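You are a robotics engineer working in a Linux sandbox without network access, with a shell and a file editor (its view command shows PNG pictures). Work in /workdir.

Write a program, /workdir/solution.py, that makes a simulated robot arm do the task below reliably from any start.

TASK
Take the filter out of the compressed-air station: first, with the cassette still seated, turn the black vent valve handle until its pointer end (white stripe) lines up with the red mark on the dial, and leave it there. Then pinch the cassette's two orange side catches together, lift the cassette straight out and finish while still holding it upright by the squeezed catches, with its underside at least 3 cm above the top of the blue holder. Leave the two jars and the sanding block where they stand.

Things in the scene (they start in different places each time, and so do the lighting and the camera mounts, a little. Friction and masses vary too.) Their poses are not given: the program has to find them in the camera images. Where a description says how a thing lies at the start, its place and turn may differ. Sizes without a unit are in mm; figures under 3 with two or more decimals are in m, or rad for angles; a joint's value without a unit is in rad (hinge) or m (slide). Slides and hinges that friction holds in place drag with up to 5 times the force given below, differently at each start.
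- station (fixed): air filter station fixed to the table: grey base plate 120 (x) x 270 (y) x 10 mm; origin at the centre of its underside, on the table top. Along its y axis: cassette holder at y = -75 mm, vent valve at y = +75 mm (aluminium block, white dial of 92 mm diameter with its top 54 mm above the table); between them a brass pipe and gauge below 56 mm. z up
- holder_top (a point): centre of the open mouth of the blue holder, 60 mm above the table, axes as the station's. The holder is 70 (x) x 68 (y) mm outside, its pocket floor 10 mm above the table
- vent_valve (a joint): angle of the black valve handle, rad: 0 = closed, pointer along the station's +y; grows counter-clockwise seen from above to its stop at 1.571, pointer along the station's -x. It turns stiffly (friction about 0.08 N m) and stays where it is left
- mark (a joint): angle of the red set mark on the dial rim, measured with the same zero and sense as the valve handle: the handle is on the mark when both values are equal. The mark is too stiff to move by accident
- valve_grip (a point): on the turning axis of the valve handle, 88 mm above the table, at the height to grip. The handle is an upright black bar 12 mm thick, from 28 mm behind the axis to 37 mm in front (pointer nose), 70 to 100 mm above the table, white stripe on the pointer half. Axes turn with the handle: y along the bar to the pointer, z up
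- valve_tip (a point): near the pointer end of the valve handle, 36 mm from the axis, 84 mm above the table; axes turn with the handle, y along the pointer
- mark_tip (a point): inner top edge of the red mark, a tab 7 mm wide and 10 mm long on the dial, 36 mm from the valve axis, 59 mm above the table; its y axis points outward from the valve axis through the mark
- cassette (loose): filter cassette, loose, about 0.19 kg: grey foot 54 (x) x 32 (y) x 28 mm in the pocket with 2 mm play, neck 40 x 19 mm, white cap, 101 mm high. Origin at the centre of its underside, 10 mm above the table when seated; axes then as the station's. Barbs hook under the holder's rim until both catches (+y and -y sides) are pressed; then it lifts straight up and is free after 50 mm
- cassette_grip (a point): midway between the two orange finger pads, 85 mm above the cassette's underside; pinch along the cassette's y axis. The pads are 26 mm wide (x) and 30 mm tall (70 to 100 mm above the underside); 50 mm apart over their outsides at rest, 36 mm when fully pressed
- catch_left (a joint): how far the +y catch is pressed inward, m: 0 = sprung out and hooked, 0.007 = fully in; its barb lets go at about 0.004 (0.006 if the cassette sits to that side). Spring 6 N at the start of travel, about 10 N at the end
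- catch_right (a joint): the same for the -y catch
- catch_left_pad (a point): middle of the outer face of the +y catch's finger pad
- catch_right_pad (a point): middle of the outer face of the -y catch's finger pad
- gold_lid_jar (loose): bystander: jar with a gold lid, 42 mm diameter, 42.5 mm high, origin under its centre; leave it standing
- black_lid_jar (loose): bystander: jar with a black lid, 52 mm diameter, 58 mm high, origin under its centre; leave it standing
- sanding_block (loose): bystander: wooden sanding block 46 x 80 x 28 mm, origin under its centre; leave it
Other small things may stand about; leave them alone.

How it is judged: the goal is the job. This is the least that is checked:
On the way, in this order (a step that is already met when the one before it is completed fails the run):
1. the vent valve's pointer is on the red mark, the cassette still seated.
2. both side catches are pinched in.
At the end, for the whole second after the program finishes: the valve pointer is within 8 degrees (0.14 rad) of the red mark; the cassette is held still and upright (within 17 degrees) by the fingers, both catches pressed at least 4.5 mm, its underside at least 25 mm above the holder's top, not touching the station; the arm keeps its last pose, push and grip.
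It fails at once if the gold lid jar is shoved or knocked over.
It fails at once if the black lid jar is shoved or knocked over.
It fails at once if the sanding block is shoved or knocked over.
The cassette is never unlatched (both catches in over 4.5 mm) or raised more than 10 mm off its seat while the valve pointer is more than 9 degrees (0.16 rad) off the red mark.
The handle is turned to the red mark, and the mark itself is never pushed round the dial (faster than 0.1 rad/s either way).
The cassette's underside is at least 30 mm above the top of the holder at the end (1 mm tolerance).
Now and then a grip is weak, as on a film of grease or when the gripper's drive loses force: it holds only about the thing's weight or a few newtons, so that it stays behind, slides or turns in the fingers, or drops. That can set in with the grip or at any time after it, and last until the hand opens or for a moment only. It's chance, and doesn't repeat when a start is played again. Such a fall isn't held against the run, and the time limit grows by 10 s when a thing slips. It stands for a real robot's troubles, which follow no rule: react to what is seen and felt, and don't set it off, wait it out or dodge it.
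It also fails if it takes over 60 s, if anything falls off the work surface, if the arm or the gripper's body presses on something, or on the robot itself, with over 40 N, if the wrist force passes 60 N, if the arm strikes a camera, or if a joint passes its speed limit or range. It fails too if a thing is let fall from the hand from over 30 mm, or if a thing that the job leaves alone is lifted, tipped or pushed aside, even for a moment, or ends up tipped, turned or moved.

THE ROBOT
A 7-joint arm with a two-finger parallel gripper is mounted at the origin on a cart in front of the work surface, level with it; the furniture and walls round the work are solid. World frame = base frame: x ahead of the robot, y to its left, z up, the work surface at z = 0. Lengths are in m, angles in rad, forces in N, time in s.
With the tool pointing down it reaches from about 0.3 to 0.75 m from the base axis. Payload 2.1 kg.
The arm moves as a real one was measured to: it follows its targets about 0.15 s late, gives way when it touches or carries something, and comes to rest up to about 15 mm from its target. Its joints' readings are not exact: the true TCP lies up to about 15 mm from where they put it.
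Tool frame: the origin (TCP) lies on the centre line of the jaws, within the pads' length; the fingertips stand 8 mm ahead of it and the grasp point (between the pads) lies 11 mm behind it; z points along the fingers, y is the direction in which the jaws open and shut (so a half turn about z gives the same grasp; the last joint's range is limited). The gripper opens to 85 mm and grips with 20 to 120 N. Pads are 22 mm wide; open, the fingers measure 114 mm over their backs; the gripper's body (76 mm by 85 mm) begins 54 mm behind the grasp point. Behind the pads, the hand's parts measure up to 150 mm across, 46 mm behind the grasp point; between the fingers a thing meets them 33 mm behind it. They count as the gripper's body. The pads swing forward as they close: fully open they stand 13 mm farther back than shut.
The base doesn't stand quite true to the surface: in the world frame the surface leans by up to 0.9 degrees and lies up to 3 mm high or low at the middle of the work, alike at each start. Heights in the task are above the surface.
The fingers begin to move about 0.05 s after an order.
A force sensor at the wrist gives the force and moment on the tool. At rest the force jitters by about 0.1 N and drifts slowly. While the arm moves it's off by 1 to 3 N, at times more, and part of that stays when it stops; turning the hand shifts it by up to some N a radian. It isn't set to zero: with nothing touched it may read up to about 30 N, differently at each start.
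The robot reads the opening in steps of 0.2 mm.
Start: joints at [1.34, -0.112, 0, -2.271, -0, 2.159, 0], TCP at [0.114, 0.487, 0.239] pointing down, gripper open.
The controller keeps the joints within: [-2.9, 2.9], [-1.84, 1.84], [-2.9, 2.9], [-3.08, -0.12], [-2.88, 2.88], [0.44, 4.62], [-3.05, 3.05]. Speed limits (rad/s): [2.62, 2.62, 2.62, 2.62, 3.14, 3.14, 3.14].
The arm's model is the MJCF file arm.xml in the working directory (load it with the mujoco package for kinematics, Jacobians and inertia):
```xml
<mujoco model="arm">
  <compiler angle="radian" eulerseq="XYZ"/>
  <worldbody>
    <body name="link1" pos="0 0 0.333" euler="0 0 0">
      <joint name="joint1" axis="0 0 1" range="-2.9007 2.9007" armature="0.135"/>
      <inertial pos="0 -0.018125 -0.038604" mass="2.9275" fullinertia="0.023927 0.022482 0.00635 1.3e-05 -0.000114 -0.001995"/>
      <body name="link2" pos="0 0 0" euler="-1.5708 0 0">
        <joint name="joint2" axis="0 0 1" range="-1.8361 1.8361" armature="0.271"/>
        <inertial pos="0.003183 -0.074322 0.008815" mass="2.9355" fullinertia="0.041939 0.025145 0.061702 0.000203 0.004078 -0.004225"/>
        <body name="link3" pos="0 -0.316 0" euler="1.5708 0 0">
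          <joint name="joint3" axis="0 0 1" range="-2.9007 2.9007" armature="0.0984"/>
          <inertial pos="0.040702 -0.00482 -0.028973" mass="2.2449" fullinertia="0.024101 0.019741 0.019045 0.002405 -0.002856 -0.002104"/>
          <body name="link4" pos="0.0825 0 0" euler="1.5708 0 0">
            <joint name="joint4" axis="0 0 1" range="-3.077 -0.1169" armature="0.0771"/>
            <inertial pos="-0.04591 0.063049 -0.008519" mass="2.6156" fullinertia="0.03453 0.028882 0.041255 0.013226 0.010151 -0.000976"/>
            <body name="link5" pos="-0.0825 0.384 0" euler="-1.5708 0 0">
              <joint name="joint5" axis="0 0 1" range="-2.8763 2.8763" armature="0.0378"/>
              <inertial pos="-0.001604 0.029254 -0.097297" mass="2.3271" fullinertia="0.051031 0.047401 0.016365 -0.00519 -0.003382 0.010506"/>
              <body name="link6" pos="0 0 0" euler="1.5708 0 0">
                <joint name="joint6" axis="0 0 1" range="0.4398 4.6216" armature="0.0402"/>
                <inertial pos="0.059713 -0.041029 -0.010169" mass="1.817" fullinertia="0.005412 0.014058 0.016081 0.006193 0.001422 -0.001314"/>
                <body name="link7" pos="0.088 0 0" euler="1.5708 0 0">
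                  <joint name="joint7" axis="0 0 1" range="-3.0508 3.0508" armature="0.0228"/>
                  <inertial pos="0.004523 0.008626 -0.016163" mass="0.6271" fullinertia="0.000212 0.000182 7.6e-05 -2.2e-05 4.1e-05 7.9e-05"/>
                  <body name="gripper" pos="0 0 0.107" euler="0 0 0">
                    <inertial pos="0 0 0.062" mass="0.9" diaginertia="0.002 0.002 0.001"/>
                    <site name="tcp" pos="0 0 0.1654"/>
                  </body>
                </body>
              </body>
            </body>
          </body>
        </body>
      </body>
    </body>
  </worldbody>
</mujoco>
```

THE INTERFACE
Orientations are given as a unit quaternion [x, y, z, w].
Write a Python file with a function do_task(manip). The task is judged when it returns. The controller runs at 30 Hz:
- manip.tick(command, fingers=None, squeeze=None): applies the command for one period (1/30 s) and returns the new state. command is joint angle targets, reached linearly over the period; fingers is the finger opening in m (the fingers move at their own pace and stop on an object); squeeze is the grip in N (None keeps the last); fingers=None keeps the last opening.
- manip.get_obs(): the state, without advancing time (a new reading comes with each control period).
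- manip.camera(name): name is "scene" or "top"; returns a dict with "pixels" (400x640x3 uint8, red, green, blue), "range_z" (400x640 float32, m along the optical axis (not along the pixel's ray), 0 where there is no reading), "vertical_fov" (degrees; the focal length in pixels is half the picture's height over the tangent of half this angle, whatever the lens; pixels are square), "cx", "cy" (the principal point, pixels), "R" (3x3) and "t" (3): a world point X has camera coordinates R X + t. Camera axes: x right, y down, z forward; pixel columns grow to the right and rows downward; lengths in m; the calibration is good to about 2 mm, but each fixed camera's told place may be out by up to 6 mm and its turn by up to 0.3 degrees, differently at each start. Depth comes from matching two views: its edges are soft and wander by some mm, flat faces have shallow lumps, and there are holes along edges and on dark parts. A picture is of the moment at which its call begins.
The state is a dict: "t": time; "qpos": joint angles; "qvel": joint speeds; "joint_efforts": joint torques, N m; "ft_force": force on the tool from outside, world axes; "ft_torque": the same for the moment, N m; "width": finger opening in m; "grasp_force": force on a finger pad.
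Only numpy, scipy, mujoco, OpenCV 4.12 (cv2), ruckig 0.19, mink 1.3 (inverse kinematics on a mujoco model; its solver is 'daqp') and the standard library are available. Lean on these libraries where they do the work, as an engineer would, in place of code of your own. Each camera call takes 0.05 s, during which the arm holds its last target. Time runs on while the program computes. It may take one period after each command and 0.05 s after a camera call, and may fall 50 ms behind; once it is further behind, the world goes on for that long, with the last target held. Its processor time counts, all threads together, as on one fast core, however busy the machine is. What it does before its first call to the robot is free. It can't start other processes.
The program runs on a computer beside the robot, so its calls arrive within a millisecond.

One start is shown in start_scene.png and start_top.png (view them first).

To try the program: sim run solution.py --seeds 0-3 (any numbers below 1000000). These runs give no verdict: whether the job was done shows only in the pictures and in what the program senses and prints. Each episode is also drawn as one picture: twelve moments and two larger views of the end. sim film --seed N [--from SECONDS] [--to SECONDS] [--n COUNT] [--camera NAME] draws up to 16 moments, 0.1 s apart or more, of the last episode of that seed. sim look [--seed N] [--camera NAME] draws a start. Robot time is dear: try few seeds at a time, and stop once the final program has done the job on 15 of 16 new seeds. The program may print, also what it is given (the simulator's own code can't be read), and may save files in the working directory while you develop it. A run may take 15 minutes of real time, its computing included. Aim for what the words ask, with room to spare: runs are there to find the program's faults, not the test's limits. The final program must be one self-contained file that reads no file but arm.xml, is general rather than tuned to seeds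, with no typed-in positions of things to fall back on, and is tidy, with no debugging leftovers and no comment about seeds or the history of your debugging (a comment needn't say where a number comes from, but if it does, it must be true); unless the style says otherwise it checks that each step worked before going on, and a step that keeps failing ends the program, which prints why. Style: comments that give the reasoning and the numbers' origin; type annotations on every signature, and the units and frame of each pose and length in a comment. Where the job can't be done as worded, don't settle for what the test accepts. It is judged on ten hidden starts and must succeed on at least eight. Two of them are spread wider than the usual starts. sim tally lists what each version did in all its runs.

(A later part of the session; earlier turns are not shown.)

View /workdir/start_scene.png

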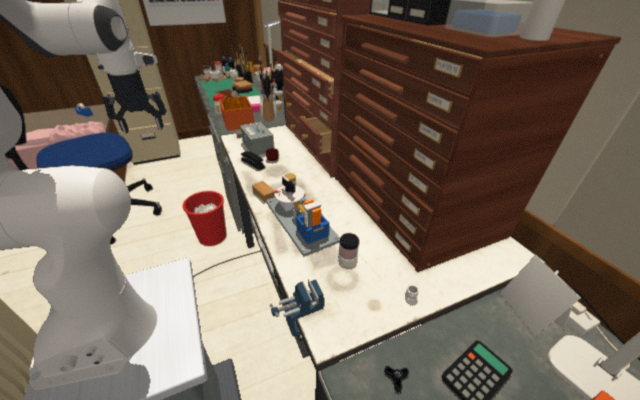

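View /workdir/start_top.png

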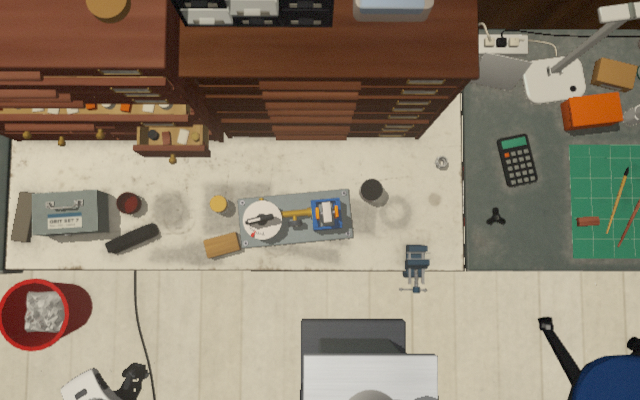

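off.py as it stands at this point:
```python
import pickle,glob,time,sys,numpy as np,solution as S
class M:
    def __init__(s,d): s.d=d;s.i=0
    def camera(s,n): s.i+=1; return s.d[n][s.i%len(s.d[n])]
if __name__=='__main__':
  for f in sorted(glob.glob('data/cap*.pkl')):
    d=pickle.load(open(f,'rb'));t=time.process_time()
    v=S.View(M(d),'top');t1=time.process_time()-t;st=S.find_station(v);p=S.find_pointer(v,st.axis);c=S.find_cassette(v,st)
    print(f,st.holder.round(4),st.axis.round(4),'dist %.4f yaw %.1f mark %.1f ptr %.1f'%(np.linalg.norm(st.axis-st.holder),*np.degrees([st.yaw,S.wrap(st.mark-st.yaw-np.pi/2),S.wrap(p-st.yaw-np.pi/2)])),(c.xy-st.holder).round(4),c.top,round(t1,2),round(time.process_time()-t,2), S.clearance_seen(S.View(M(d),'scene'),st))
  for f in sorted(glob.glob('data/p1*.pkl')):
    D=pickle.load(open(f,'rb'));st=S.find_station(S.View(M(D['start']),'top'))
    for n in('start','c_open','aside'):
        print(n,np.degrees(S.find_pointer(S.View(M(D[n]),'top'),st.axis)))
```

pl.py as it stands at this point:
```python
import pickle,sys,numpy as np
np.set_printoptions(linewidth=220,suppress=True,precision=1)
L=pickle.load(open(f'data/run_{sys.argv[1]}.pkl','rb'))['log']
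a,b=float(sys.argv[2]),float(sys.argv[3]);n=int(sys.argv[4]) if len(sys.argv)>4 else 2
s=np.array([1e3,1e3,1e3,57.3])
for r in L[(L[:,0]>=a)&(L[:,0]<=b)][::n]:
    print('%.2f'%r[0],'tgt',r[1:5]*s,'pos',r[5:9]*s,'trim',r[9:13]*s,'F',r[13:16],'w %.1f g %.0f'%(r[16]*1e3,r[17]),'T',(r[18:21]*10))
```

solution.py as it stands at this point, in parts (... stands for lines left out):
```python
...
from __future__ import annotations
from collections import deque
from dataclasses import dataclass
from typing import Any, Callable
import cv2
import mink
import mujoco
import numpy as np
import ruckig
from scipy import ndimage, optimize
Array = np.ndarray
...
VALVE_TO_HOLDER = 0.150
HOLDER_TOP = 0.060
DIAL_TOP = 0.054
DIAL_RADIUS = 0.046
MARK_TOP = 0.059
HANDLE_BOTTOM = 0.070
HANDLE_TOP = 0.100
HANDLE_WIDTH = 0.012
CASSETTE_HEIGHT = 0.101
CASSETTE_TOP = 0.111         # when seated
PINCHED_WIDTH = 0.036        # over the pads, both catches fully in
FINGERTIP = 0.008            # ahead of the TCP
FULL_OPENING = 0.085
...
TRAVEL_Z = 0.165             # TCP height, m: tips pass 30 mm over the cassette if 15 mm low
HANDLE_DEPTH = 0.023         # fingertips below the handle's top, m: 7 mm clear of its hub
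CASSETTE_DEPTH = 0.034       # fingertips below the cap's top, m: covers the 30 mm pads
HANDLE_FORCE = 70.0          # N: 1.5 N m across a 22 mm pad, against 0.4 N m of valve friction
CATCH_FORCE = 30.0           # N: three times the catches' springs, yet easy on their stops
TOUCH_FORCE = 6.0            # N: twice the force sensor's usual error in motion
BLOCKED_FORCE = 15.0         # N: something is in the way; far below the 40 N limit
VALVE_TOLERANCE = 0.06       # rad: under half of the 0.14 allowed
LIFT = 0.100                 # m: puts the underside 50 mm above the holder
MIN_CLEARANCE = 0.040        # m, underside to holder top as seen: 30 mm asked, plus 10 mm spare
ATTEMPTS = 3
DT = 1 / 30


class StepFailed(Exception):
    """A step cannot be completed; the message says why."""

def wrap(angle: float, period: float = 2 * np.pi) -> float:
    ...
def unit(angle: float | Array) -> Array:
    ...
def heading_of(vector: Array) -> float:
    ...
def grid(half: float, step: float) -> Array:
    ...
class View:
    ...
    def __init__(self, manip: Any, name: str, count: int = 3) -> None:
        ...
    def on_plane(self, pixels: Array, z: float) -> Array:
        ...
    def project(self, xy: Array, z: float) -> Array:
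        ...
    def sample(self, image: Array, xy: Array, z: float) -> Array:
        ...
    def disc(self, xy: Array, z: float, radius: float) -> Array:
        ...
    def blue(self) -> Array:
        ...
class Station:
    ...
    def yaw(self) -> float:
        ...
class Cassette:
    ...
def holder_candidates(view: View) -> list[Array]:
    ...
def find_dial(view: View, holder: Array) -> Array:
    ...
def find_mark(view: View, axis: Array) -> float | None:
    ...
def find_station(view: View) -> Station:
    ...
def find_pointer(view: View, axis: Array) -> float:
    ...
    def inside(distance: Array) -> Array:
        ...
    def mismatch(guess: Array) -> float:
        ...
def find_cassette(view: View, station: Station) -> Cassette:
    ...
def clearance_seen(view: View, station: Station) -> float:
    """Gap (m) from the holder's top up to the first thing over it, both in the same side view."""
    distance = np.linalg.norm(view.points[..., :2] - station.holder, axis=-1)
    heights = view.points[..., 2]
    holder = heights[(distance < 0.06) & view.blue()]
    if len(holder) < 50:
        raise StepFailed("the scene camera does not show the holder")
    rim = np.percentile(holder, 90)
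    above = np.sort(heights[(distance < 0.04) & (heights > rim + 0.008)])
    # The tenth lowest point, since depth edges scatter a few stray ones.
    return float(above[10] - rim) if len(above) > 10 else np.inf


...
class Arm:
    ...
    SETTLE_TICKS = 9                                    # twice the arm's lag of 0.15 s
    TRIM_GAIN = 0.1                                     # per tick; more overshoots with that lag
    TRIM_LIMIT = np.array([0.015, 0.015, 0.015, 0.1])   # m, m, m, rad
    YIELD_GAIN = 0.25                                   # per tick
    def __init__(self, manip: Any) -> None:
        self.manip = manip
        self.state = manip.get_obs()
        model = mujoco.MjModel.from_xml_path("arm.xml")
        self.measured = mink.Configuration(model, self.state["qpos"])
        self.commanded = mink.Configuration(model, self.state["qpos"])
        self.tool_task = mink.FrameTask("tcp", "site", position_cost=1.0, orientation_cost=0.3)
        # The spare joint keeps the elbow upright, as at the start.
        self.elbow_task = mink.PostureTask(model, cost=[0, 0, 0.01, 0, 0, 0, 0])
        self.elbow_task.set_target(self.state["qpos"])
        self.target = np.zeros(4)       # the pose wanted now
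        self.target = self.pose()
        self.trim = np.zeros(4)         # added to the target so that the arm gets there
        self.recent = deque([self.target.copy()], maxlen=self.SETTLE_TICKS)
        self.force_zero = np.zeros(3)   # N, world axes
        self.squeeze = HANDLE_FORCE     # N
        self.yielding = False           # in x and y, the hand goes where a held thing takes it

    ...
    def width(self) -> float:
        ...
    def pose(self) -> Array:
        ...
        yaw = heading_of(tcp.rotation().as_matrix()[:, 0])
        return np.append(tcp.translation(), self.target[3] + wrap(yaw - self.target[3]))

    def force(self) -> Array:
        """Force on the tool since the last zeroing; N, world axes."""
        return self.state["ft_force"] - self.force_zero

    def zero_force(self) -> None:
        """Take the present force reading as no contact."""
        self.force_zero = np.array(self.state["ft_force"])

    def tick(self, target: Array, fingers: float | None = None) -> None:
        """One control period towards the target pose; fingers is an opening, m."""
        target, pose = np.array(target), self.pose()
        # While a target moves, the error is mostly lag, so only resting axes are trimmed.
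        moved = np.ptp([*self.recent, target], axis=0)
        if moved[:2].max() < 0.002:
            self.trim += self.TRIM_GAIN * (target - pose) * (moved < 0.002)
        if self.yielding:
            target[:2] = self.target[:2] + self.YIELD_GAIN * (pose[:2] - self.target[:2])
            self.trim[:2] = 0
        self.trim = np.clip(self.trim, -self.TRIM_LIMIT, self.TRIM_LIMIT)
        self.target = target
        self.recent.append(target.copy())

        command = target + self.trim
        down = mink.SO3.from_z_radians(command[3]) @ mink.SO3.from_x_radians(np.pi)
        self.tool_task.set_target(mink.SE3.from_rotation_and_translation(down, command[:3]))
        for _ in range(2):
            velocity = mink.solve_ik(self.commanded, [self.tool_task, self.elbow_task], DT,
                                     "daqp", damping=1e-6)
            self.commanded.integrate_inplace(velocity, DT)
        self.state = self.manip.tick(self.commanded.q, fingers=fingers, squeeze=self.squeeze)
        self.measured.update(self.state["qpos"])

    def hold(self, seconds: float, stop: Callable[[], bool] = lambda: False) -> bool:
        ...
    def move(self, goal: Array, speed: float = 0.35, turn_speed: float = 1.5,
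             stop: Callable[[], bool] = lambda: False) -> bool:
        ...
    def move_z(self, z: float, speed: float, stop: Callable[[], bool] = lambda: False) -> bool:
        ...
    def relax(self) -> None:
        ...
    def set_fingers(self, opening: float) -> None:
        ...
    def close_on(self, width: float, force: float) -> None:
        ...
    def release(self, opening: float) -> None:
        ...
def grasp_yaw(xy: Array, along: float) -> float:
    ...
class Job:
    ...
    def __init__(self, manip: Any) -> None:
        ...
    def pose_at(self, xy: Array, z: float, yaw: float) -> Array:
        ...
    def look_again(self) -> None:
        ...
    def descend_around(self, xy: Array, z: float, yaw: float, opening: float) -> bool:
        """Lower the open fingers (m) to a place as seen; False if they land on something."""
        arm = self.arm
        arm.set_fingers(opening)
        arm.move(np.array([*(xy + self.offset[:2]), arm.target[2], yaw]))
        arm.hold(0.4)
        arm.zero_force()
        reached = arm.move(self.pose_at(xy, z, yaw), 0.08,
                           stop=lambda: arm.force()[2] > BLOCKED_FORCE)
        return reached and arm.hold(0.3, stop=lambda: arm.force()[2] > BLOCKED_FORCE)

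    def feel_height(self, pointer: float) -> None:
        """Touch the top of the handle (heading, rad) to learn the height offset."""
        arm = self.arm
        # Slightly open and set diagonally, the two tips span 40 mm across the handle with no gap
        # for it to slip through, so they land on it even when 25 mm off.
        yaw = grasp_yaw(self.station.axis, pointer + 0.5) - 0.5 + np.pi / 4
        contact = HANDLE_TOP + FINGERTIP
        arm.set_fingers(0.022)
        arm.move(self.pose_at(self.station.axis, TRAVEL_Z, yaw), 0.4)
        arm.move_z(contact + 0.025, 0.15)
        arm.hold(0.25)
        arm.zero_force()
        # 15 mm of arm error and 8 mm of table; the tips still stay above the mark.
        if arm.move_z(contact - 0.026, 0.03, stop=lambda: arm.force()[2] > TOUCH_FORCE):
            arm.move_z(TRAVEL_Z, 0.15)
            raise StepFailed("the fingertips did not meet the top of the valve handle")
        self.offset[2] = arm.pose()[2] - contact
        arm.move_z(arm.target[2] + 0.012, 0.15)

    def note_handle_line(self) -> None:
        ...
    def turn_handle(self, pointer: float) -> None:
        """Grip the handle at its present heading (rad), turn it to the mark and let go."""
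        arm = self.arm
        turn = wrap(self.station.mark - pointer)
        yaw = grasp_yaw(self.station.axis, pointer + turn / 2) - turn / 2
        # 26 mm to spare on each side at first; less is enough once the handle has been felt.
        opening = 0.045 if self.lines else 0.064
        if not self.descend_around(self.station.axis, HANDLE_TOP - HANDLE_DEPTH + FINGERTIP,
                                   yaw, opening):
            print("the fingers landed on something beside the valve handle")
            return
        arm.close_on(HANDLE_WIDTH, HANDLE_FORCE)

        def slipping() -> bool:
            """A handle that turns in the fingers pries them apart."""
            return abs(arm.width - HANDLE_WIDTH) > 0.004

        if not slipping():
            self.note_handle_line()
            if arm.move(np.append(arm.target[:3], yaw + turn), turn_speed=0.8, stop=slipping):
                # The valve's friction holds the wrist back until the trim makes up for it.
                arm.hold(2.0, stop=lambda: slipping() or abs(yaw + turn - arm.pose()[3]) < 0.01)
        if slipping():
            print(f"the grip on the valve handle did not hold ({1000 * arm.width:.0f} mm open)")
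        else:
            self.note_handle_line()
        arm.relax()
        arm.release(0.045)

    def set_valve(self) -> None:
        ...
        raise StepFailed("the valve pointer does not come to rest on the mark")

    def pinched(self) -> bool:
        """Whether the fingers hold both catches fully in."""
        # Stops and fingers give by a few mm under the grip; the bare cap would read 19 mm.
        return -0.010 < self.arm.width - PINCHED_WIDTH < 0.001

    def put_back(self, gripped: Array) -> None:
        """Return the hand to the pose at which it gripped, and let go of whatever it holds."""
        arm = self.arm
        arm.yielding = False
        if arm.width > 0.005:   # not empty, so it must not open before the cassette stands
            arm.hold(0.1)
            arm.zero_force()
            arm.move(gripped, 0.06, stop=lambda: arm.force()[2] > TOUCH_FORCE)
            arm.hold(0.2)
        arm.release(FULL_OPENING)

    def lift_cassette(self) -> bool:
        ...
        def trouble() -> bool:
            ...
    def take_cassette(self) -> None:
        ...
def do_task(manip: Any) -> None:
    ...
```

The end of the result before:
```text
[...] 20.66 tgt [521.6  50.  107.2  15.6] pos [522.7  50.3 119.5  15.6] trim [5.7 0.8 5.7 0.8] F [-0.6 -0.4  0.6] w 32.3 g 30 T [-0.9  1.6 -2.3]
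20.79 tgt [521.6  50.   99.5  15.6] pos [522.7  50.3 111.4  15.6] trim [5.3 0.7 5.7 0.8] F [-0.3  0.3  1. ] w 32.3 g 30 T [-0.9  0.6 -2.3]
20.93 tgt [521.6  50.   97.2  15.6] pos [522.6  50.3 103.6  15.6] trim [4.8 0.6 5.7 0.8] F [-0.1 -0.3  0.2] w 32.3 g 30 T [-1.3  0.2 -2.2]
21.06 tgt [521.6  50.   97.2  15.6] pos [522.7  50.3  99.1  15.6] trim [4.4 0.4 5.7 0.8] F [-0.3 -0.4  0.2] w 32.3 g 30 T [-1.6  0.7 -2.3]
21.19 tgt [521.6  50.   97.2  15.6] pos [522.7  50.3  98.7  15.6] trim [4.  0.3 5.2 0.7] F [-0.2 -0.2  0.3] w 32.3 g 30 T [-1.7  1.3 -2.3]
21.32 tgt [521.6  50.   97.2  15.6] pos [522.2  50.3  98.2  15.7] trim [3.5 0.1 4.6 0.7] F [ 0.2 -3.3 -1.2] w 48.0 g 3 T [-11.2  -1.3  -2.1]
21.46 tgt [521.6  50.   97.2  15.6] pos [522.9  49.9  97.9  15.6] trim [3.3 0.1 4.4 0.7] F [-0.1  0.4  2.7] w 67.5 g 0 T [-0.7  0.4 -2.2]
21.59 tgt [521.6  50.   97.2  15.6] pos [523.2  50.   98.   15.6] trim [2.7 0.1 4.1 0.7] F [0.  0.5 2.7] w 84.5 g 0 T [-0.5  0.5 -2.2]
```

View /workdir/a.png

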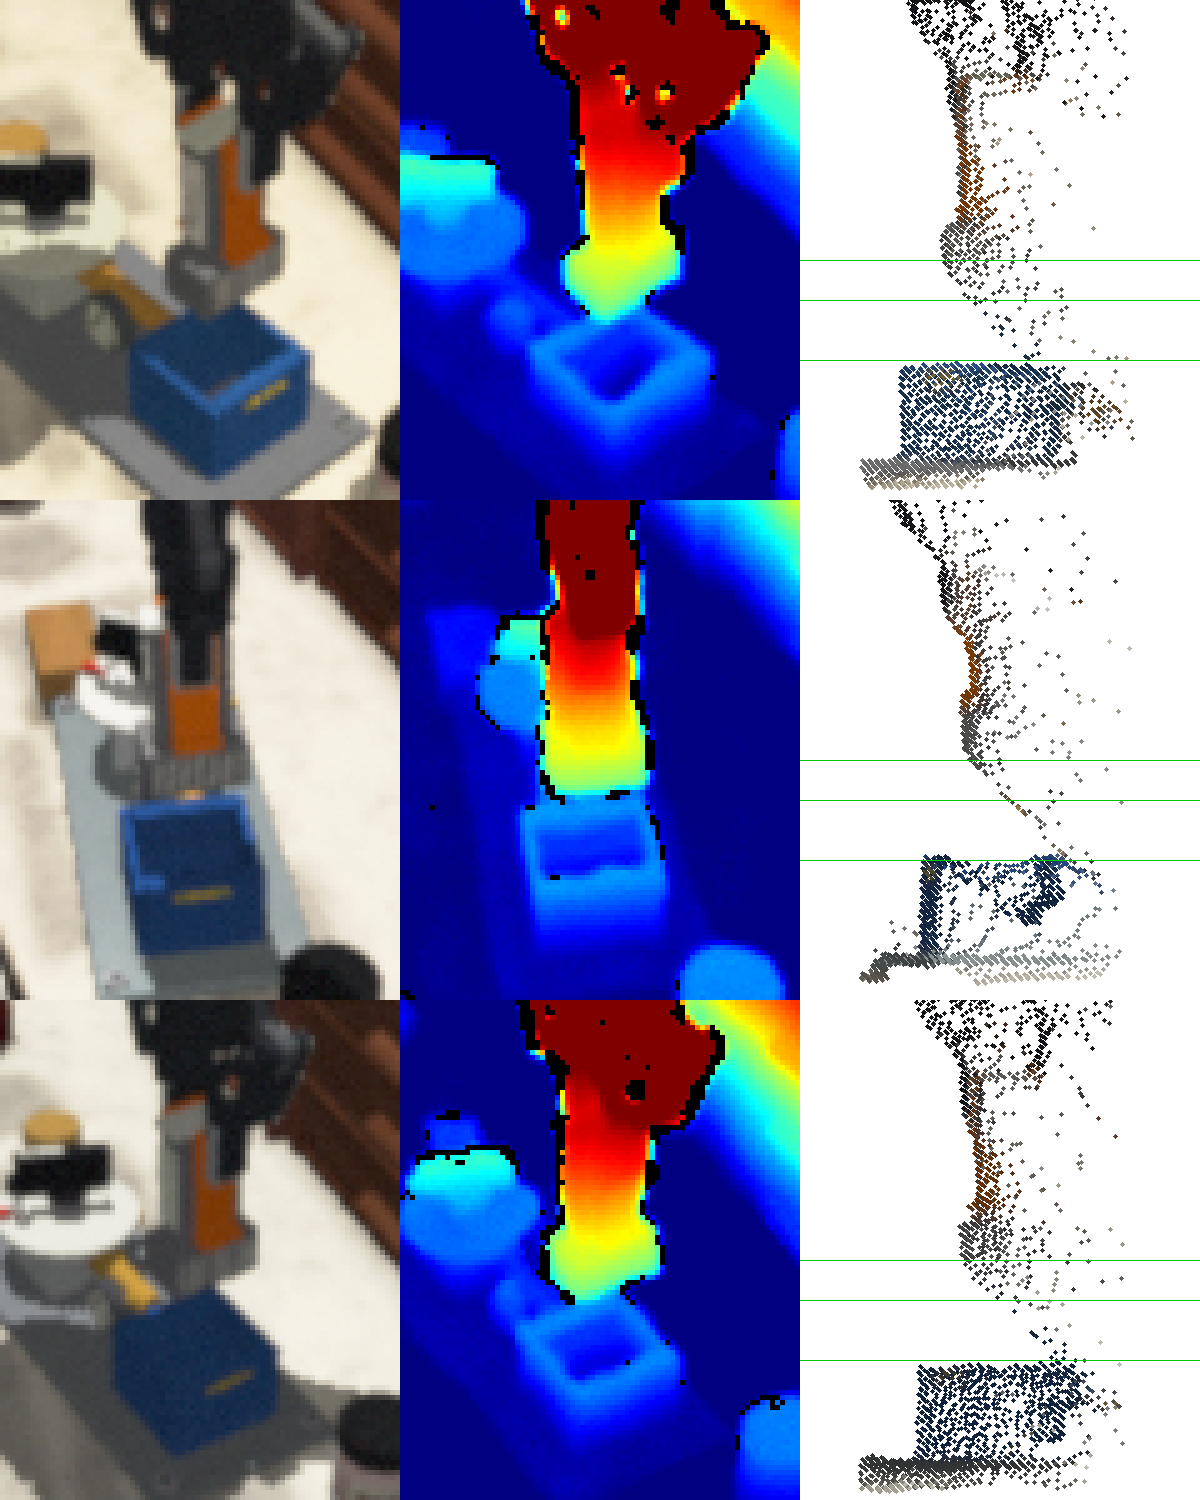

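```bash
cd /workdir; python - <<'E'
s=open('solution.py').read()
def rep(a,b,n=1):
    global s
    assert s.count(a)==n,(a,s.count(a)); s=s.replace(a,b)
rep('''    above = np.sort(heights[(distance < 0.04) & (heights > rim + 0.008)])
    # The tenth lowest point, since depth edges scatter a few stray ones.
    return float(above[10] - rim) if len(above) > 10 else np.inf
''','''    over = view.points[(distance < 0.045) & (heights > rim + 0.008) & (heights < rim + 0.11)]
    if len(over) < 50:
        raise StepFailed("the scene camera shows nothing over the holder")
    # Soft depth edges trail away behind and below the foot, so only its near face is used.
    away = over[:, :2] @ unit(heading_of(station.holder - view.eye[:2]))
    return float(np.percentile(over[away < np.median(away), 2], 1) - rim)
''')
rep('''LIFT = 0.100                 # m: puts the underside 50 mm above the holder
MIN_CLEARANCE = 0.040        # m, underside to holder top as seen: 30 mm asked, plus 10 mm spare
ATTEMPTS = 3''','''LIFT = 0.110                 # m: puts the underside 60 mm above the holder
MIN_CLEARANCE = 0.042        # m, underside to holder top as seen: 30 mm asked, the rest spare
ATTEMPTS = 4''')
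rep('''        moved = np.ptp([*self.recent, target], axis=0)
        if moved[:2].max() < 0.002:
            self.trim += self.TRIM_GAIN * (target - pose) * (moved < 0.002)
        if self.yielding:
            target[:2] = self.target[:2] + self.YIELD_GAIN * (pose[:2] - self.target[:2])
            self.trim[:2] = 0
        self.trim = np.clip(self.trim, -self.TRIM_LIMIT, self.TRIM_LIMIT)
''','''        resting = np.ptp([*self.recent, target], axis=0) < 0.002
        if self.yielding:
            target[:2] = self.target[:2] + self.YIELD_GAIN * (pose[:2] - self.target[:2])
            self.trim[:2] = 0
            resting[:3] = False
        elif not resting[:2].all():
            resting[:] = False
        error = (target - pose) * resting
        self.trim = np.clip(self.trim + self.TRIM_GAIN * error, -self.TRIM_LIMIT, self.TRIM_LIMIT)
''')
rep('''        command = target + self.trim
''','''        # Adding the sideways error once more stiffens the arm and keeps vertical moves straight.
        command = target + self.trim + error * [1, 1, 0, 0]
''')
rep('''    def zero_force(self)''','''    def landed(self, force: float) -> bool:
        """Whether the hand rests on something with this force (N) or more, or is blocked."""
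        # The sensor also reads some N in free motion, but then the hand is still moving.
        push = self.force()[2]
        return push > BLOCKED_FORCE or (push > force and abs(self.rise) < 0.012)

    def zero_force(self)''')
rep('''        self.measured.update(self.state["qpos"])
''','''        self.measured.update(self.state["qpos"])
        self.rise = (self.pose()[2] - pose[2]) / DT
''')
rep('''        self.squeeze = HANDLE_FORCE ''','''        self.rise = 0.0                 # upward speed of the TCP, m/s
        self.squeeze = HANDLE_FORCE ''')
rep('''    def landed(self, force: float) -> bool:
        """Whether the hand rests on something with this force (N) or more, or is blocked."""''','''    def landed(self) -> bool:
        """Whether the hand, going down, has come to rest on something."""''')
rep("push > force and","push > TOUCH_FORCE and")
rep("0.03, stop=lambda: arm.force()[2] > TOUCH_FORCE)","0.03, stop=arm.landed)")
rep('''        reached = arm.move(self.pose_at(xy, z, yaw), 0.08,
                           stop=lambda: arm.force()[2] > BLOCKED_FORCE)
        return reached and arm.hold(0.3, stop=lambda: arm.force()[2] > BLOCKED_FORCE)
''','''        return arm.move(self.pose_at(xy, z, yaw), 0.08, stop=arm.landed) and arm.hold(0.3, arm.landed)
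''')
rep('''        # 26 mm to spare on each side at first; less is enough once the handle has been felt.
        opening = 0.045 if self.lines else 0.064
''','''        opening = HANDLE_WIDTH + 2 * 0.026      # room on each side for the unregistered error
''')
rep('''            arm.hold(0.1)
            arm.zero_force()
            arm.move(gripped, 0.06, stop=lambda: arm.force()[2] > TOUCH_FORCE)
            arm.hold(0.2)
''','''            self.lower_cassette(gripped)
''')
rep('''    def put_back(self''','''    def lower_cassette(self, gripped: Array) -> None:
        """Lower the held cassette into the pocket, towards the pose at which it was gripped."""
        arm = self.arm
        # The pocket has 2 mm of play; if the foot lands on the rim, try a little to each side.
        for dx, dy in ((0, 0), (0, 0), (0.003, 0), (-0.003, 0), (0, 0.003), (0, -0.003)):
            arm.move(np.array([gripped[0] + dx, gripped[1] + dy, arm.target[2], gripped[3]]))
            arm.hold(0.2)
            arm.zero_force()
            if arm.move_z(gripped[2], 0.06, stop=arm.landed):
                arm.hold(0.3, stop=arm.landed)
            # On the rim it stands 50 mm high; on its barbs, or slid in the fingers, far less.
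            if arm.pose()[2] - gripped[2] < 0.040:
                return
            arm.move_z(arm.target[2] + 0.008, 0.06)
            arm.hold(0.3)
        raise StepFailed("the grip failed and the cassette cannot be put back into its pocket")

    def put_back(self''')
open('solution.py','w').write(s)
E
cat > v2.py <<'E'
import pickle,numpy as np,solution as S,sys,glob
from off import M
for f in sorted(glob.glob('data/run_*')):
    sh=pickle.load(open(f,'rb'))['shots']
    st=S.find_station(S.View(M({'top':[s[2] for s in sh[:3]]}),'top'))
    sc=[s[2] for s in sh if s[0]=='scene']
    print(f,[round(1e3*S.clearance_seen(S.View(M({'scene':sc[i:i+2]}),'scene',2),st),1) for i in range(0,len(sc),2)])
E
python v2.py; cat solution.py wrap.txt > dev.py; sim run dev.py --seeds 4-7
```

```text
data/run_50359.pkl []
data/run_80815.pkl [43.8, 42.4, 40.9]
data/run_92344.pkl [51.3, 51.5, 53.9]
data/run_98623.pkl [45.8, 49.1, 47.6]
seed 4: ran (21.18 s, 0.15 s of it while the program computed)
  peaks (forces smoothed over 0.04 s; joint_speed as a share of its limit): {'wrist_N': 10.8, 'joint_speed': 0.43}
  printed:
    Station(holder=array([0.48754612, 0.07817285]), axis=array([0.5243344 , 0.22396721]), mark=2.676466201118197) Cassette(xy=array([0.48654612, 0.08017285]), top=0.111, yaw=-0.24717035889114736)
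      [4.5] feel_height -> None off [0.  0.  9.1] pose [ 0.5268  0.2253  0.1207 -0.8146] w 22.0 F [ 0.3  0.3 -0.9]
      [7.0] descend_around -> True off [0.  0.  9.1] pose [ 0.5241  0.2235  0.0954 -1.6005] w 64.0 F [-0.  -0.3  0.2]
      [8.4] note_handle_line -> None off [16.4 -0.6  9.1] pose [ 0.541   0.2233  0.0981 -1.6085] w 10.4 F [ 1.1 -0.5  1.3]
      [10.5] note_handle_line -> None off [16.4  0.1  9.1] pose [ 0.5418  0.2236  0.0981 -0.4745] w 10.4 F [-4.4  0.7  1.2]
      [13.3] look_again -> None off [16.4  0.1  9.1] pose [ 0.4789 -0.1052  0.1716 -0.4978] w 45.0 F [-3.7  1.3  0.8]
    valve pointer -0.3 degrees from the mark
      [16.5] descend_around -> True off [16.4  0.1  9.1] pose [ 0.5037  0.0804  0.0915 -0.249 ] w 85.1 F [-0.2  0.1  0. ]
    cassette seen 58 mm above the holder
      [19.9] lift_cassette -> True off [16.4  0.1  9.1] pose [ 0.5047  0.0783  0.2001 -0.2465] w 32.4 F [-1.   0.1 -3.3]
    done: valve on the mark, cassette held above the holder
    log 11185
seed 5: ran (20.77 s, 0.13 s of it while the program computed)
  peaks (forces smoothed over 0.04 s; joint_speed as a share of its limit): {'wrist_N': 10.98, 'joint_speed': 0.43}
  printed:
    Station(holder=array([ 0.54240727, -0.00201842]), axis=array([0.56083654, 0.14715986]), mark=2.2853617500135512) Cassette(xy=array([ 5.41407274e-01, -1.84218884e-05]), top=0.111, yaw=-0.12291577418047805)
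      [4.4] feel_height -> None off [0.  0.  8.3] pose [ 0.5634  0.148   0.1199 -0.7398] w 22.0 F [ 0.6 -0.6  0.8]
      [6.9] descend_around -> True off [0.  0.  8.3] pose [ 0.5606  0.147   0.0945 -1.525 ] w 64.0 F [ 0.1  0.1 -0.1]
      [8.2] note_handle_line -> None off [12.4  0.5  8.3] pose [ 0.5734  0.148   0.0965 -1.5289] w 10.6 F [ 0.5 -0.6  0.5]
      [10.0] note_handle_line -> None off [12.4  0.7  8.3] pose [ 0.5732  0.1479  0.0965 -0.8658] w 10.6 F [0.5 0.3 1.7]
      [12.8] look_again -> None off [12.4  0.7  8.3] pose [ 0.4957 -0.1976  0.1719 -0.8935] w 45.0 F [0.9 2.  0. ]
    valve pointer -0.4 degrees from the mark
      [16.1] descend_around -> True off [12.4  0.7  8.3] pose [ 0.5546  0.0007  0.0906 -0.1209] w 85.1 F [-0.4 -0.2 -0.5]
    cassette seen 51 mm above the holder
      [19.5] lift_cassette -> True off [12.4  0.7  8.3] pose [ 0.5559 -0.0024  0.1995 -0.1236] w 32.4 F [-0.1  0.9 -4.7]
    done: valve on the mark, cassette held above the holder
    log 06949
seed 6: ran (20.77 s, 0.13 s of it while the program computed)
  peaks (forces smoothed over 0.04 s; joint_speed as a share of its limit): {'wrist_N': 11.19, 'joint_speed': 0.43}
  printed:
    Station(holder=array([0.54560244, 0.05922496]), axis=array([0.55406591, 0.21010957]), mark=2.240727149420846) Cassette(xy=array([0.54360244, 0.06122496]), top=0.111, yaw=-0.056033624429761675)
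      [4.5] feel_height -> None off [0.  0.  8.9] pose [ 0.5569  0.2113  0.1207 -0.6451] w 22.0 F [ 0.2  0.3 -0.2]
      [7.0] descend_around -> True off [0.  0.  8.9] pose [ 0.5538  0.21    0.0952 -1.4299] w 64.0 F [-0.3 -0.1  0.4]
      [8.3] note_handle_line -> None off [10.5  1.5  8.9] pose [ 0.5647  0.2118  0.0967 -1.4335] w 10.6 F [-0.2 -0.9  1.9]
      [10.0] note_handle_line -> None off [10.3  3.2  8.9] pose [ 0.5654  0.212   0.0967 -0.9109] w 10.6 F [ 2.4  0.6 -0.6]
      [12.8] look_again -> None off [10.3  3.2  8.9] pose [ 0.522  -0.1426  0.1721 -0.9448] w 45.0 F [1.3 0.6 0. ]
    valve pointer -0.7 degrees from the mark
      [16.1] descend_around -> True off [10.3  3.2  8.9] pose [ 0.5549  0.0645  0.091  -0.0542] w 85.1 F [-0.   0.6 -0.6]
    cassette seen 58 mm above the holder
      [19.5] lift_cassette -> True off [10.3  3.2  8.9] pose [ 0.5564  0.0625  0.2007 -0.0556] w 32.4 F [-0.1  0.7 -3.6]
    done: valve on the mark, cassette held above the holder
    log 22336
seed 7: ran (20.9 s, 0.13 s of it while the program computed)
  peaks (forces smoothed over 0.04 s; joint_speed as a share of its limit): {'wrist_N': 10.87, 'joint_speed': 0.43}
  printed:
    Station(holder=array([0.50895816, 0.10443322]), axis=array([0.47652141, 0.25190536]), mark=2.842852614150225) Cassette(xy=array([0.50695816, 0.10543322]), top=0.111, yaw=0.2165042711929257)
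      [4.2] feel_height -> None off [0.  0.  9.2] pose [ 0.4786  0.2531  0.1208 -0.4234] w 22.0 F [-0.  -0.9  0.2]
      [6.7] descend_around -> True off [0.  0.  9.2] pose [ 0.4762  0.2516  0.0954 -1.2088] w 64.0 F [0.1 0.3 0.8]
      [8.1] note_handle_line -> None off [8.6 3.2 9.2] pose [ 0.4852  0.2552  0.0969 -1.2105] w 10.6 F [-0.5 -0.9  3.2]
      [10.2] note_handle_line -> None off [8.8 2.6 9.2] pose [ 0.4848  0.2547  0.0968 -0.3082] w 10.6 F [-1.8 -3.   5.3]
      [13.0] look_again -> None off [8.8 2.6 9.2] pose [ 0.5042 -0.088   0.1732 -0.3403] w 45.0 F [1.7 0.6 0.2]
    valve pointer -0.2 degrees from the mark
      [16.2] descend_around -> True off [8.8 2.6 9.2] pose [0.5164 0.1082 0.0919 0.2182] w 85.1 F [ 0.  -0.1  0.1]
    cassette seen 65 mm above the holder
      [19.6] lift_cassette -> True off [8.8 2.6 9.2] pose [0.5182 0.1066 0.2014 0.2165] w 32.4 F [-0.6  0.7 -3.9]
    done: valve on the mark, cassette held above the holder
    log 65819
seed 4 drawn, picture: /workdir/pics/film_17_4.png
seed 5 drawn, picture: /workdir/pics/film_17_5.png
seed 6 drawn, picture: /workdir/pics/film_17_6.png
seed 7 drawn, picture: /workdir/pics/film_17_7.png
4 run
```

View /workdir/pics/film_17_5.png

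```bash
cd /workdir; python pl.py 11185 16.4 20 3; python pl.py 11185 7.0 10.8 4
```

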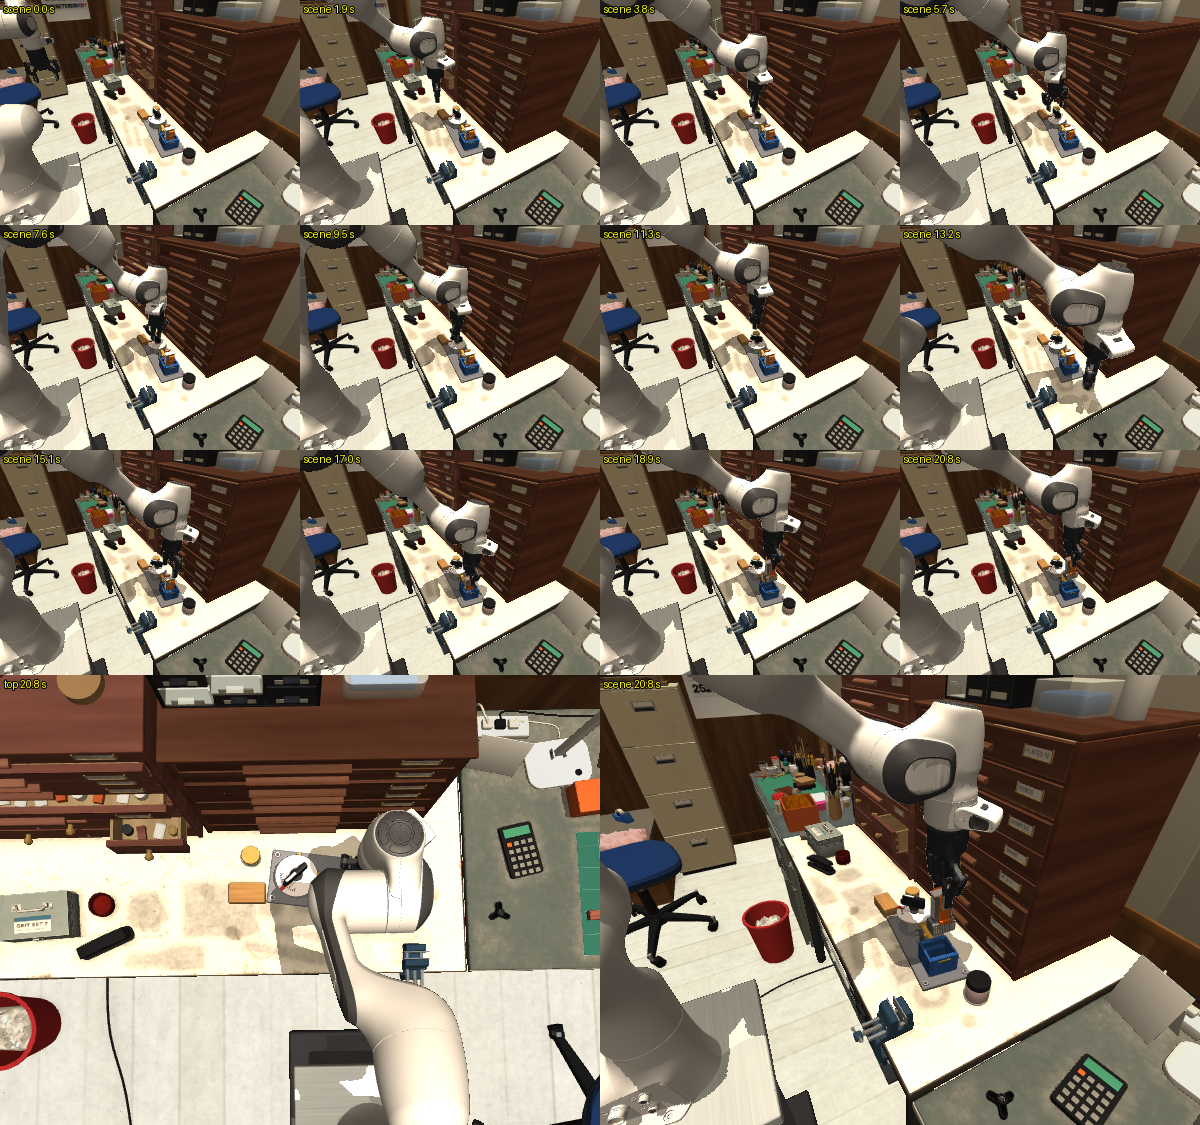

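```text
16.42 tgt [502.9  80.3  94.1 -14.2] pos [503.6  80.4  91.4 -14.3] trim [ 3.2  1.2  0.8 -1.1] F [-0.2  0.  -0.2] w 85.1 g 0 T [ 1.6  2.9 -1.1]
16.52 tgt [503.1  80.3  94.1 -14.2] pos [503.7  80.4  91.5 -14.3] trim [ 0.   0.   1.4 -1.1] F [-0.2 -0.1 -0.1] w 85.1 g 0 T [ 1.7  3.  -1.1]
16.62 tgt [503.5  80.4  94.1 -14.2] pos [503.7  80.4  91.5 -14.3] trim [ 0.   0.   1.4 -1. ] F [-0.  -0.  -0.3] w 82.0 g 0 T [ 1.7  2.9 -1. ]
16.72 tgt [503.6  80.4  94.1 -14.2] pos [503.7  80.4  91.5 -14.3] trim [ 0.   0.   1.4 -1. ] F [-0.1  0.3 -0.3] w 76.0 g 0 T [ 1.7  2.9 -1.1]
16.82 tgt [503.6  80.4  94.1 -14.2] pos [503.7  80.4  91.5 -14.3] trim [ 0.   0.   1.4 -1. ] F [-0.1  0.1 -0.1] w 69.9 g 0 T [ 1.7  2.8 -1. ]
16.92 tgt [503.7  80.4  94.1 -14.2] pos [503.7  80.4  91.5 -14.3] trim [ 0.   0.   1.4 -0.9] F [-0.   0.  -0.3] w 64.0 g 0 T [ 1.7  3.  -1.1]
17.02 tgt [503.7  80.4  94.1 -14.2] pos [503.7  80.4  91.5 -14.3] trim [ 0.   0.   1.4 -0.9] F [-0.2 -0.3  0.1] w 58.0 g 0 T [ 0.5  3.3 -1. ]
17.12 tgt [503.7  80.4  94.1 -14.2] pos [503.9  79.8  91.7 -14.3] trim [ 0.   0.   1.4 -0.9] F [-3.2 -4.8  4.6] w 52.0 g 3 T [-14.7  10.6  -0.8]
17.22 tgt [503.9  79.2  94.1 -14.2] pos [504.3  77.4  92.6 -14.6] trim [ 0.   0.   1.4 -0.8] F [ 0.2 -0.5  2.2] w 46.1 g 7 T [ 2.3  2.4 -1.1]
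17.32 tgt [504.2  78.4  94.1 -14.2] pos [504.6  78.2  93.4 -14.5] trim [ 0.   0.   1.4 -0.7] F [-0.9 -0.1  5.5] w 40.1 g 9 T [ 0.7  5.5 -1. ]
17.42 tgt [504.5  78.3  94.1 -14.2] pos [504.9  78.2  94.2 -14.5] trim [ 0.   0.   1.4 -0.6] F [-1.3 -1.5  8.9] w 34.3 g 17 T [-1.4  8.2 -0.8]
17.52 tgt [504.8  78.3  94.1 -14.2] pos [505.1  78.2  94.8 -14.5] trim [ 0.   0.   1.4 -0.4] F [0.5 0.3 0.3] w 32.6 g 30 T [ 2.5  2.2 -1.2]
17.62 tgt [505.   78.2  94.1 -14.2] pos [505.1  78.2  94.8 -14.5] trim [ 0.   0.   1.4 -0.3] F [0.8 0.1 0.8] w 32.6 g 30 T [ 1.6  1.9 -1.1]
17.72 tgt [505.   78.2  94.1 -14.2] pos [505.1  78.3  94.8 -14.5] trim [ 0.   0.   1.4 -0.2] F [0.9 0.2 1. ] w 32.6 g 30 T [ 2.   1.6 -1.2]
17.82 tgt [505.1  78.2  94.1 -14.2] pos [505.1  78.3  94.8 -14.5] trim [ 0.   0.   1.4 -0.1] F [0.9 0.2 0.9] w 32.6 g 30 T [ 1.7  1.7 -1.1]
17.92 tgt [505.1  78.2  95.1 -14.2] pos [505.1  78.2  94.8 -14.5] trim [-0.  -0.   1.3 -0. ] F [-0.  -0.   0.1] w 32.6 g 30 T [ 1.9  1.8 -1.2]
18.02 tgt [505.1  78.2 100.9 -14.2] pos [505.1  78.3  94.8 -14.5] trim [-0.  -0.   1.3  0.1] F [-0.   0.1 -0. ] w 32.6 g 30 T [ 1.8  1.8 -1.1]
18.12 tgt [505.1  78.2 108.9 -14.2] pos [505.2  78.3  95.  -14.5] trim [-0.  -0.   1.3  0.2] F [-0.3  0.2 -3.6] w 32.4 g 30 T [ 1.8  2.9 -1.1]
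18.22 tgt [505.1  78.2 116.9 -14.2] pos [506.   78.4  96.9 -14.5] trim [-0.1 -0.   1.3  0.3] F [-3.6  0.1 -4.8] w 32.4 g 30 T [ 3.8 12.9 -1.7]
18.32 tgt [505.1  78.2 124.9 -14.2] pos [506.   78.4 101.4 -14.5] trim [-0.4 -0.1  1.3  0.4] F [-3.9 -0.3 -5.4] w 32.4 g 30 T [ 2.6 12.5 -1.6]
18.42 tgt [505.1  78.2 132.9 -14.2] pos [505.8  78.4 109.2 -14.5] trim [-0.7 -0.1  1.3  0.5] F [-4.  -0.5 -4. ] w 32.4 g 30 T [ 3.1 12.  -1.5]
18.52 tgt [505.1  78.2 140.9 -14.2] pos [505.5  78.4 118.8 -14.5] trim [-0.8 -0.2  1.3  0.6] F [-3.4 -0.1 -3.9] w 32.4 g 30 T [ 2.7 11.1 -1.5]
18.62 tgt [505.1  78.2 148.9 -14.2] pos [505.1  78.4 128.5 -14.5] trim [-0.9 -0.2  1.3  0.7] F [-3.1  0.9 -3.8] w 32.4 g 30 T [ 3.4 10.  -1.5]
18.72 tgt [505.1  78.2 156.9 -14.2] pos [504.8  78.4 137.2 -14.5] trim [-0.9 -0.2  1.3  0.8] F [-2.9  0.5 -4. ] w 32.4 g 30 T [ 3.4  9.3 -1.4]
18.82 tgt [505.1  78.2 164.9 -14.2] pos [504.8  78.4 145.3 -14.5] trim [-0.8 -0.3  1.3  0.8] F [-2.6  0.3 -5.1] w 32.4 g 30 T [ 1.9  5.7 -1.1]
18.92 tgt [505.1  78.2 172.9 -14.2] pos [507.5  78.8 154.1 -14.4] trim [-1.  -0.4  1.3  0.9] F [-1.3 -0.1 -3.5] w 32.4 g 30 T [ 1.9  3.3 -1.1]
19.02 tgt [505.1  78.2 180.9 -14.2] pos [508.6  79.  162.3 -14.3] trim [-1.9 -0.6  1.3  1. ] F [-0.3  0.  -3.2] w 32.4 g 30 T [ 1.7  2.8 -1. ]
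19.12 tgt [505.1  78.2 188.9 -14.2] pos [506.8  78.7 169.7 -14.2] trim [-2.8 -0.8  1.3  1. ] F [-1.5 -0.2 -4.5] w 32.4 g 30 T [ 1.8  3.6 -1.1]
19.22 tgt [505.1  78.2 196.9 -14.2] pos [504.8  78.3 177.5 -14.2] trim [-3.1 -0.9  1.3  1. ] F [-1.7 -0.2 -3.6] w 32.4 g 30 T [ 1.7  3.9 -1.1]
19.32 tgt [505.1  78.2 203.3 -14.2] pos [504.7  78.3 186.3 -14.1] trim [-3.  -0.9  1.3  1. ] F [-0.5 -0.7 -3. ] w 32.4 g 30 T [ 1.5  3.8 -1.1]
19.42 tgt [505.1  78.2 204.8 -14.2] pos [506.   78.5 194.8 -14.1] trim [-3.  -0.9  1.3  1. ] F [-1.5 -0.3 -3.2] w 32.4 g 30 T [ 1.7  3.4 -1.1]
19.52 tgt [505.1  78.2 204.8 -14.2] pos [506.3  78.5 199.7 -14.1] trim [-3.3 -1.   1.3  1. ] F [-0.6  0.3 -2.4] w 32.4 g 30 T [ 1.9  3.1 -1. ]
19.62 tgt [505.1  78.2 204.8 -14.2] pos [505.2  78.4 200.3 -14.1] trim [-3.6 -1.1  1.7  1. ] F [-0.8  0.4 -3.6] w 32.4 g 30 T [ 1.9  3.4 -1.1]
19.72 tgt [505.1  78.2 204.8 -14.2] pos [504.7  78.3 200.1 -14.1] trim [-3.5 -1.1  3.1  1. ] F [-1.2  0.1 -3.4] w 32.4 g 30 T [ 1.7  3.7 -1.1]
7.00 tgt [524.3 224.   94.1 -91.6] pos [524.1 223.5  95.4 -91.7] trim [ 2.8  1.9  4.8 -1.2] F [ 0.2 -0.3  0. ] w 64.0 g 0 T [0.8 1.  0.7]
7.13 tgt [524.2 223.7  94.1 -91.6] pos [524.1 223.5  95.4 -91.7] trim [ 0.   0.   4.7 -1.1] F [-0.  -0.3 -0. ] w 62.7 g 0 T [0.8 1.2 0.6]
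7.27 tgt [524.1 223.6  94.1 -91.6] pos [524.1 223.5  95.4 -91.7] trim [ 0.   0.   4.7 -1.1] F [ 0.  -0.3  0.1] w 54.9 g 0 T [0.8 1.  0.6]
7.40 tgt [524.1 223.5  94.1 -91.6] pos [524.1 223.5  95.4 -91.7] trim [ 0.   0.   4.7 -1. ] F [ 0.2 -0.2  0.2] w 46.8 g 0 T [0.9 1.1 0.7]
7.53 tgt [525.  223.5  94.1 -91.6] pos [527.3 223.6  96.3 -91.8] trim [ 0.   0.   4.7 -0.9] F [ 8.1  0.3 -2.1] w 38.9 g 4 T [  0.7 -21.3   1.7]
7.67 tgt [527.7 223.5  94.1 -91.6] pos [531.1 223.5  97.  -92. ] trim [ 0.   0.   4.7 -0.8] F [10.6  1.2 -3.4] w 30.9 g 6 T [  2.8 -28.1   2. ]
7.80 tgt [531.2 223.5  94.1 -91.6] pos [535.  223.4  97.6 -92.1] trim [ 0.   0.   4.7 -0.6] F [12.3  0.4 -3.7] w 23.0 g 6 T [  2.4 -31.7   2. ]
7.93 tgt [535.1 223.4  94.1 -91.6] pos [539.1 223.3  97.8 -92.3] trim [ 0.   0.   4.7 -0.4] F [10.8  0.7 -2.9] w 15.0 g 5 T [  0.4 -28.1   1.8]
8.07 tgt [538.7 223.3  94.1 -91.6] pos [540.8 223.3  98.1 -92.3] trim [ 0.   0.   4.7 -0.1] F [ 2.1 -0.7  2.1] w 10.4 g 70 T [-1.3 -1.7  2.1]
8.20 tgt [540.2 223.3  94.1 -91.6] pos [540.9 223.3  98.1 -92.3] trim [0.  0.  4.7 0.3] F [ 1.8 -0.9  1.5] w 10.4 g 70 T [-2.6 -0.8  1.6]
8.33 tgt [540.7 223.3  94.1 -91.6] pos [540.9 223.3  98.1 -92.2] trim [0.  0.  4.7 0.5] F [ 1.3 -0.4  1.3] w 10.4 g 70 T [-2.  0.  1.]
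8.47 tgt [540.9 223.3  94.1 -91.5] pos [540.9 223.3  98.1 -92.1] trim [0.  0.  4.7 0.8] F [ 0.9 -0.4  1.4] w 10.4 g 70 T [-1.9  0.8  0.1]
8.60 tgt [540.9 223.3  94.1 -89.7] pos [541.  223.3  98.1 -92. ] trim [0.  0.  4.7 0.8] F [ 0.8 -0.8  1.2] w 10.4 g 70 T [-1.8  0.9 -0.8]
8.73 tgt [540.9 223.3  94.1 -84.5] pos [541.  223.3  98.1 -90.6] trim [0.  0.  4.7 0.8] F [ 0.9 -0.8  1.2] w 10.4 g 70 T [-1.8  0.9 -0.8]
8.87 tgt [541.  223.3  94.1 -78.4] pos [541.  223.3  98.1 -86.7] trim [0.  0.  4.7 0.8] F [ 0.5 -0.5  1.5] w 10.4 g 70 T [-1.1  0.9 -0.9]
9.00 tgt [541.  223.3  94.1 -72.3] pos [541.1 223.2  98.1 -81.2] trim [0.  0.  4.7 0.8] F [ 0.6 -0.2  0.9] w 10.4 g 70 T [-0.8  0.9 -1. ]
9.13 tgt [541.1 223.2  94.1 -66.2] pos [541.2 223.3  98.1 -75.3] trim [0.  0.  4.7 0.8] F [ 0.1 -0.4  2.2] w 10.4 g 70 T [-0.7  0.9 -1.1]
9.27 tgt [541.2 223.3  94.1 -60.1] pos [541.3 223.3  98.1 -69.2] trim [0.  0.  4.7 0.8] F [ 0.1 -0.4  1.1] w 10.4 g 70 T [-0.7  0.9 -1.2]
9.40 tgt [541.3 223.3  94.1 -54. ] pos [541.4 223.3  98.1 -63.1] trim [0.  0.  4.7 0.8] F [-1.3  0.8  1.2] w 10.4 g 70 T [-0.4  0.9 -1.5]
9.53 tgt [541.4 223.3  94.1 -47.9] pos [541.4 223.3  98.1 -57. ] trim [0.  0.  4.7 0.8] F [-1.4  0.3  1.7] w 10.4 g 70 T [-0.2  1.  -1.7]
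9.67 tgt [541.4 223.3  94.1 -41.7] pos [541.5 223.4  98.1 -50.9] trim [0.  0.  4.7 0.8] F [-1.5  0.8  1.6] w 10.4 g 70 T [ 0.5  1.1 -1.8]
9.80 tgt [541.5 223.4  94.1 -35.6] pos [541.6 223.4  98.1 -44.8] trim [0.  0.  4.7 0.8] F [-2.  -0.1  1.6] w 10.4 g 70 T [ 1.1  1.4 -1.9]
9.93 tgt [541.6 223.4  94.1 -29.9] pos [541.7 223.4  98.1 -38.7] trim [0.  0.  4.7 0.8] F [-2.9  0.6  1. ] w 10.4 g 70 T [ 2.5  2.2 -2.1]
10.07 tgt [541.7 223.4  94.1 -27. ] pos [541.7 223.5  98.1 -32.9] trim [0.  0.  4.7 0.8] F [-4.   1.   0.7] w 10.4 g 70 T [ 3.1  2.5 -2.3]
10.20 tgt [541.7 223.5  94.1 -26.7] pos [541.8 223.5  98.1 -29.1] trim [0.  0.  4.7 0.8] F [-3.7  1.9  1.3] w 10.4 g 70 T [ 3.   2.6 -2.3]
10.33 tgt [541.8 223.5  94.1 -26.7] pos [541.8 223.6  98.1 -27.7] trim [0.  0.  4.7 0.8] F [-4.4  0.8  1. ] w 10.4 g 70 T [ 2.5  2.7 -2.2]
10.47 tgt [541.8 223.6  94.1 -26.7] pos [541.8 223.6  98.1 -27.3] trim [0.  0.  4.7 1. ] F [-4.3  0.6  1.2] w 10.4 g 70 T [ 2.2  2.6 -2.3]
10.60 tgt [541.8 223.6  98.1 -27.2] pos [541.7 223.6  98.  -27. ] trim [-0. -0.  0.  0.] F [-2.6  1.8 -6.2] w 11.9 g 12 T [ 7.  -3.  -0.8]
10.73 tgt [541.8 223.6  98.1 -27.2] pos [541.2 223.4  96.4 -27. ] trim [0.1 0.  0.  0. ] F [-4.2  0.3 -0. ] w 31.2 g 0 T [ 1.8  3.4 -0.8]
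```

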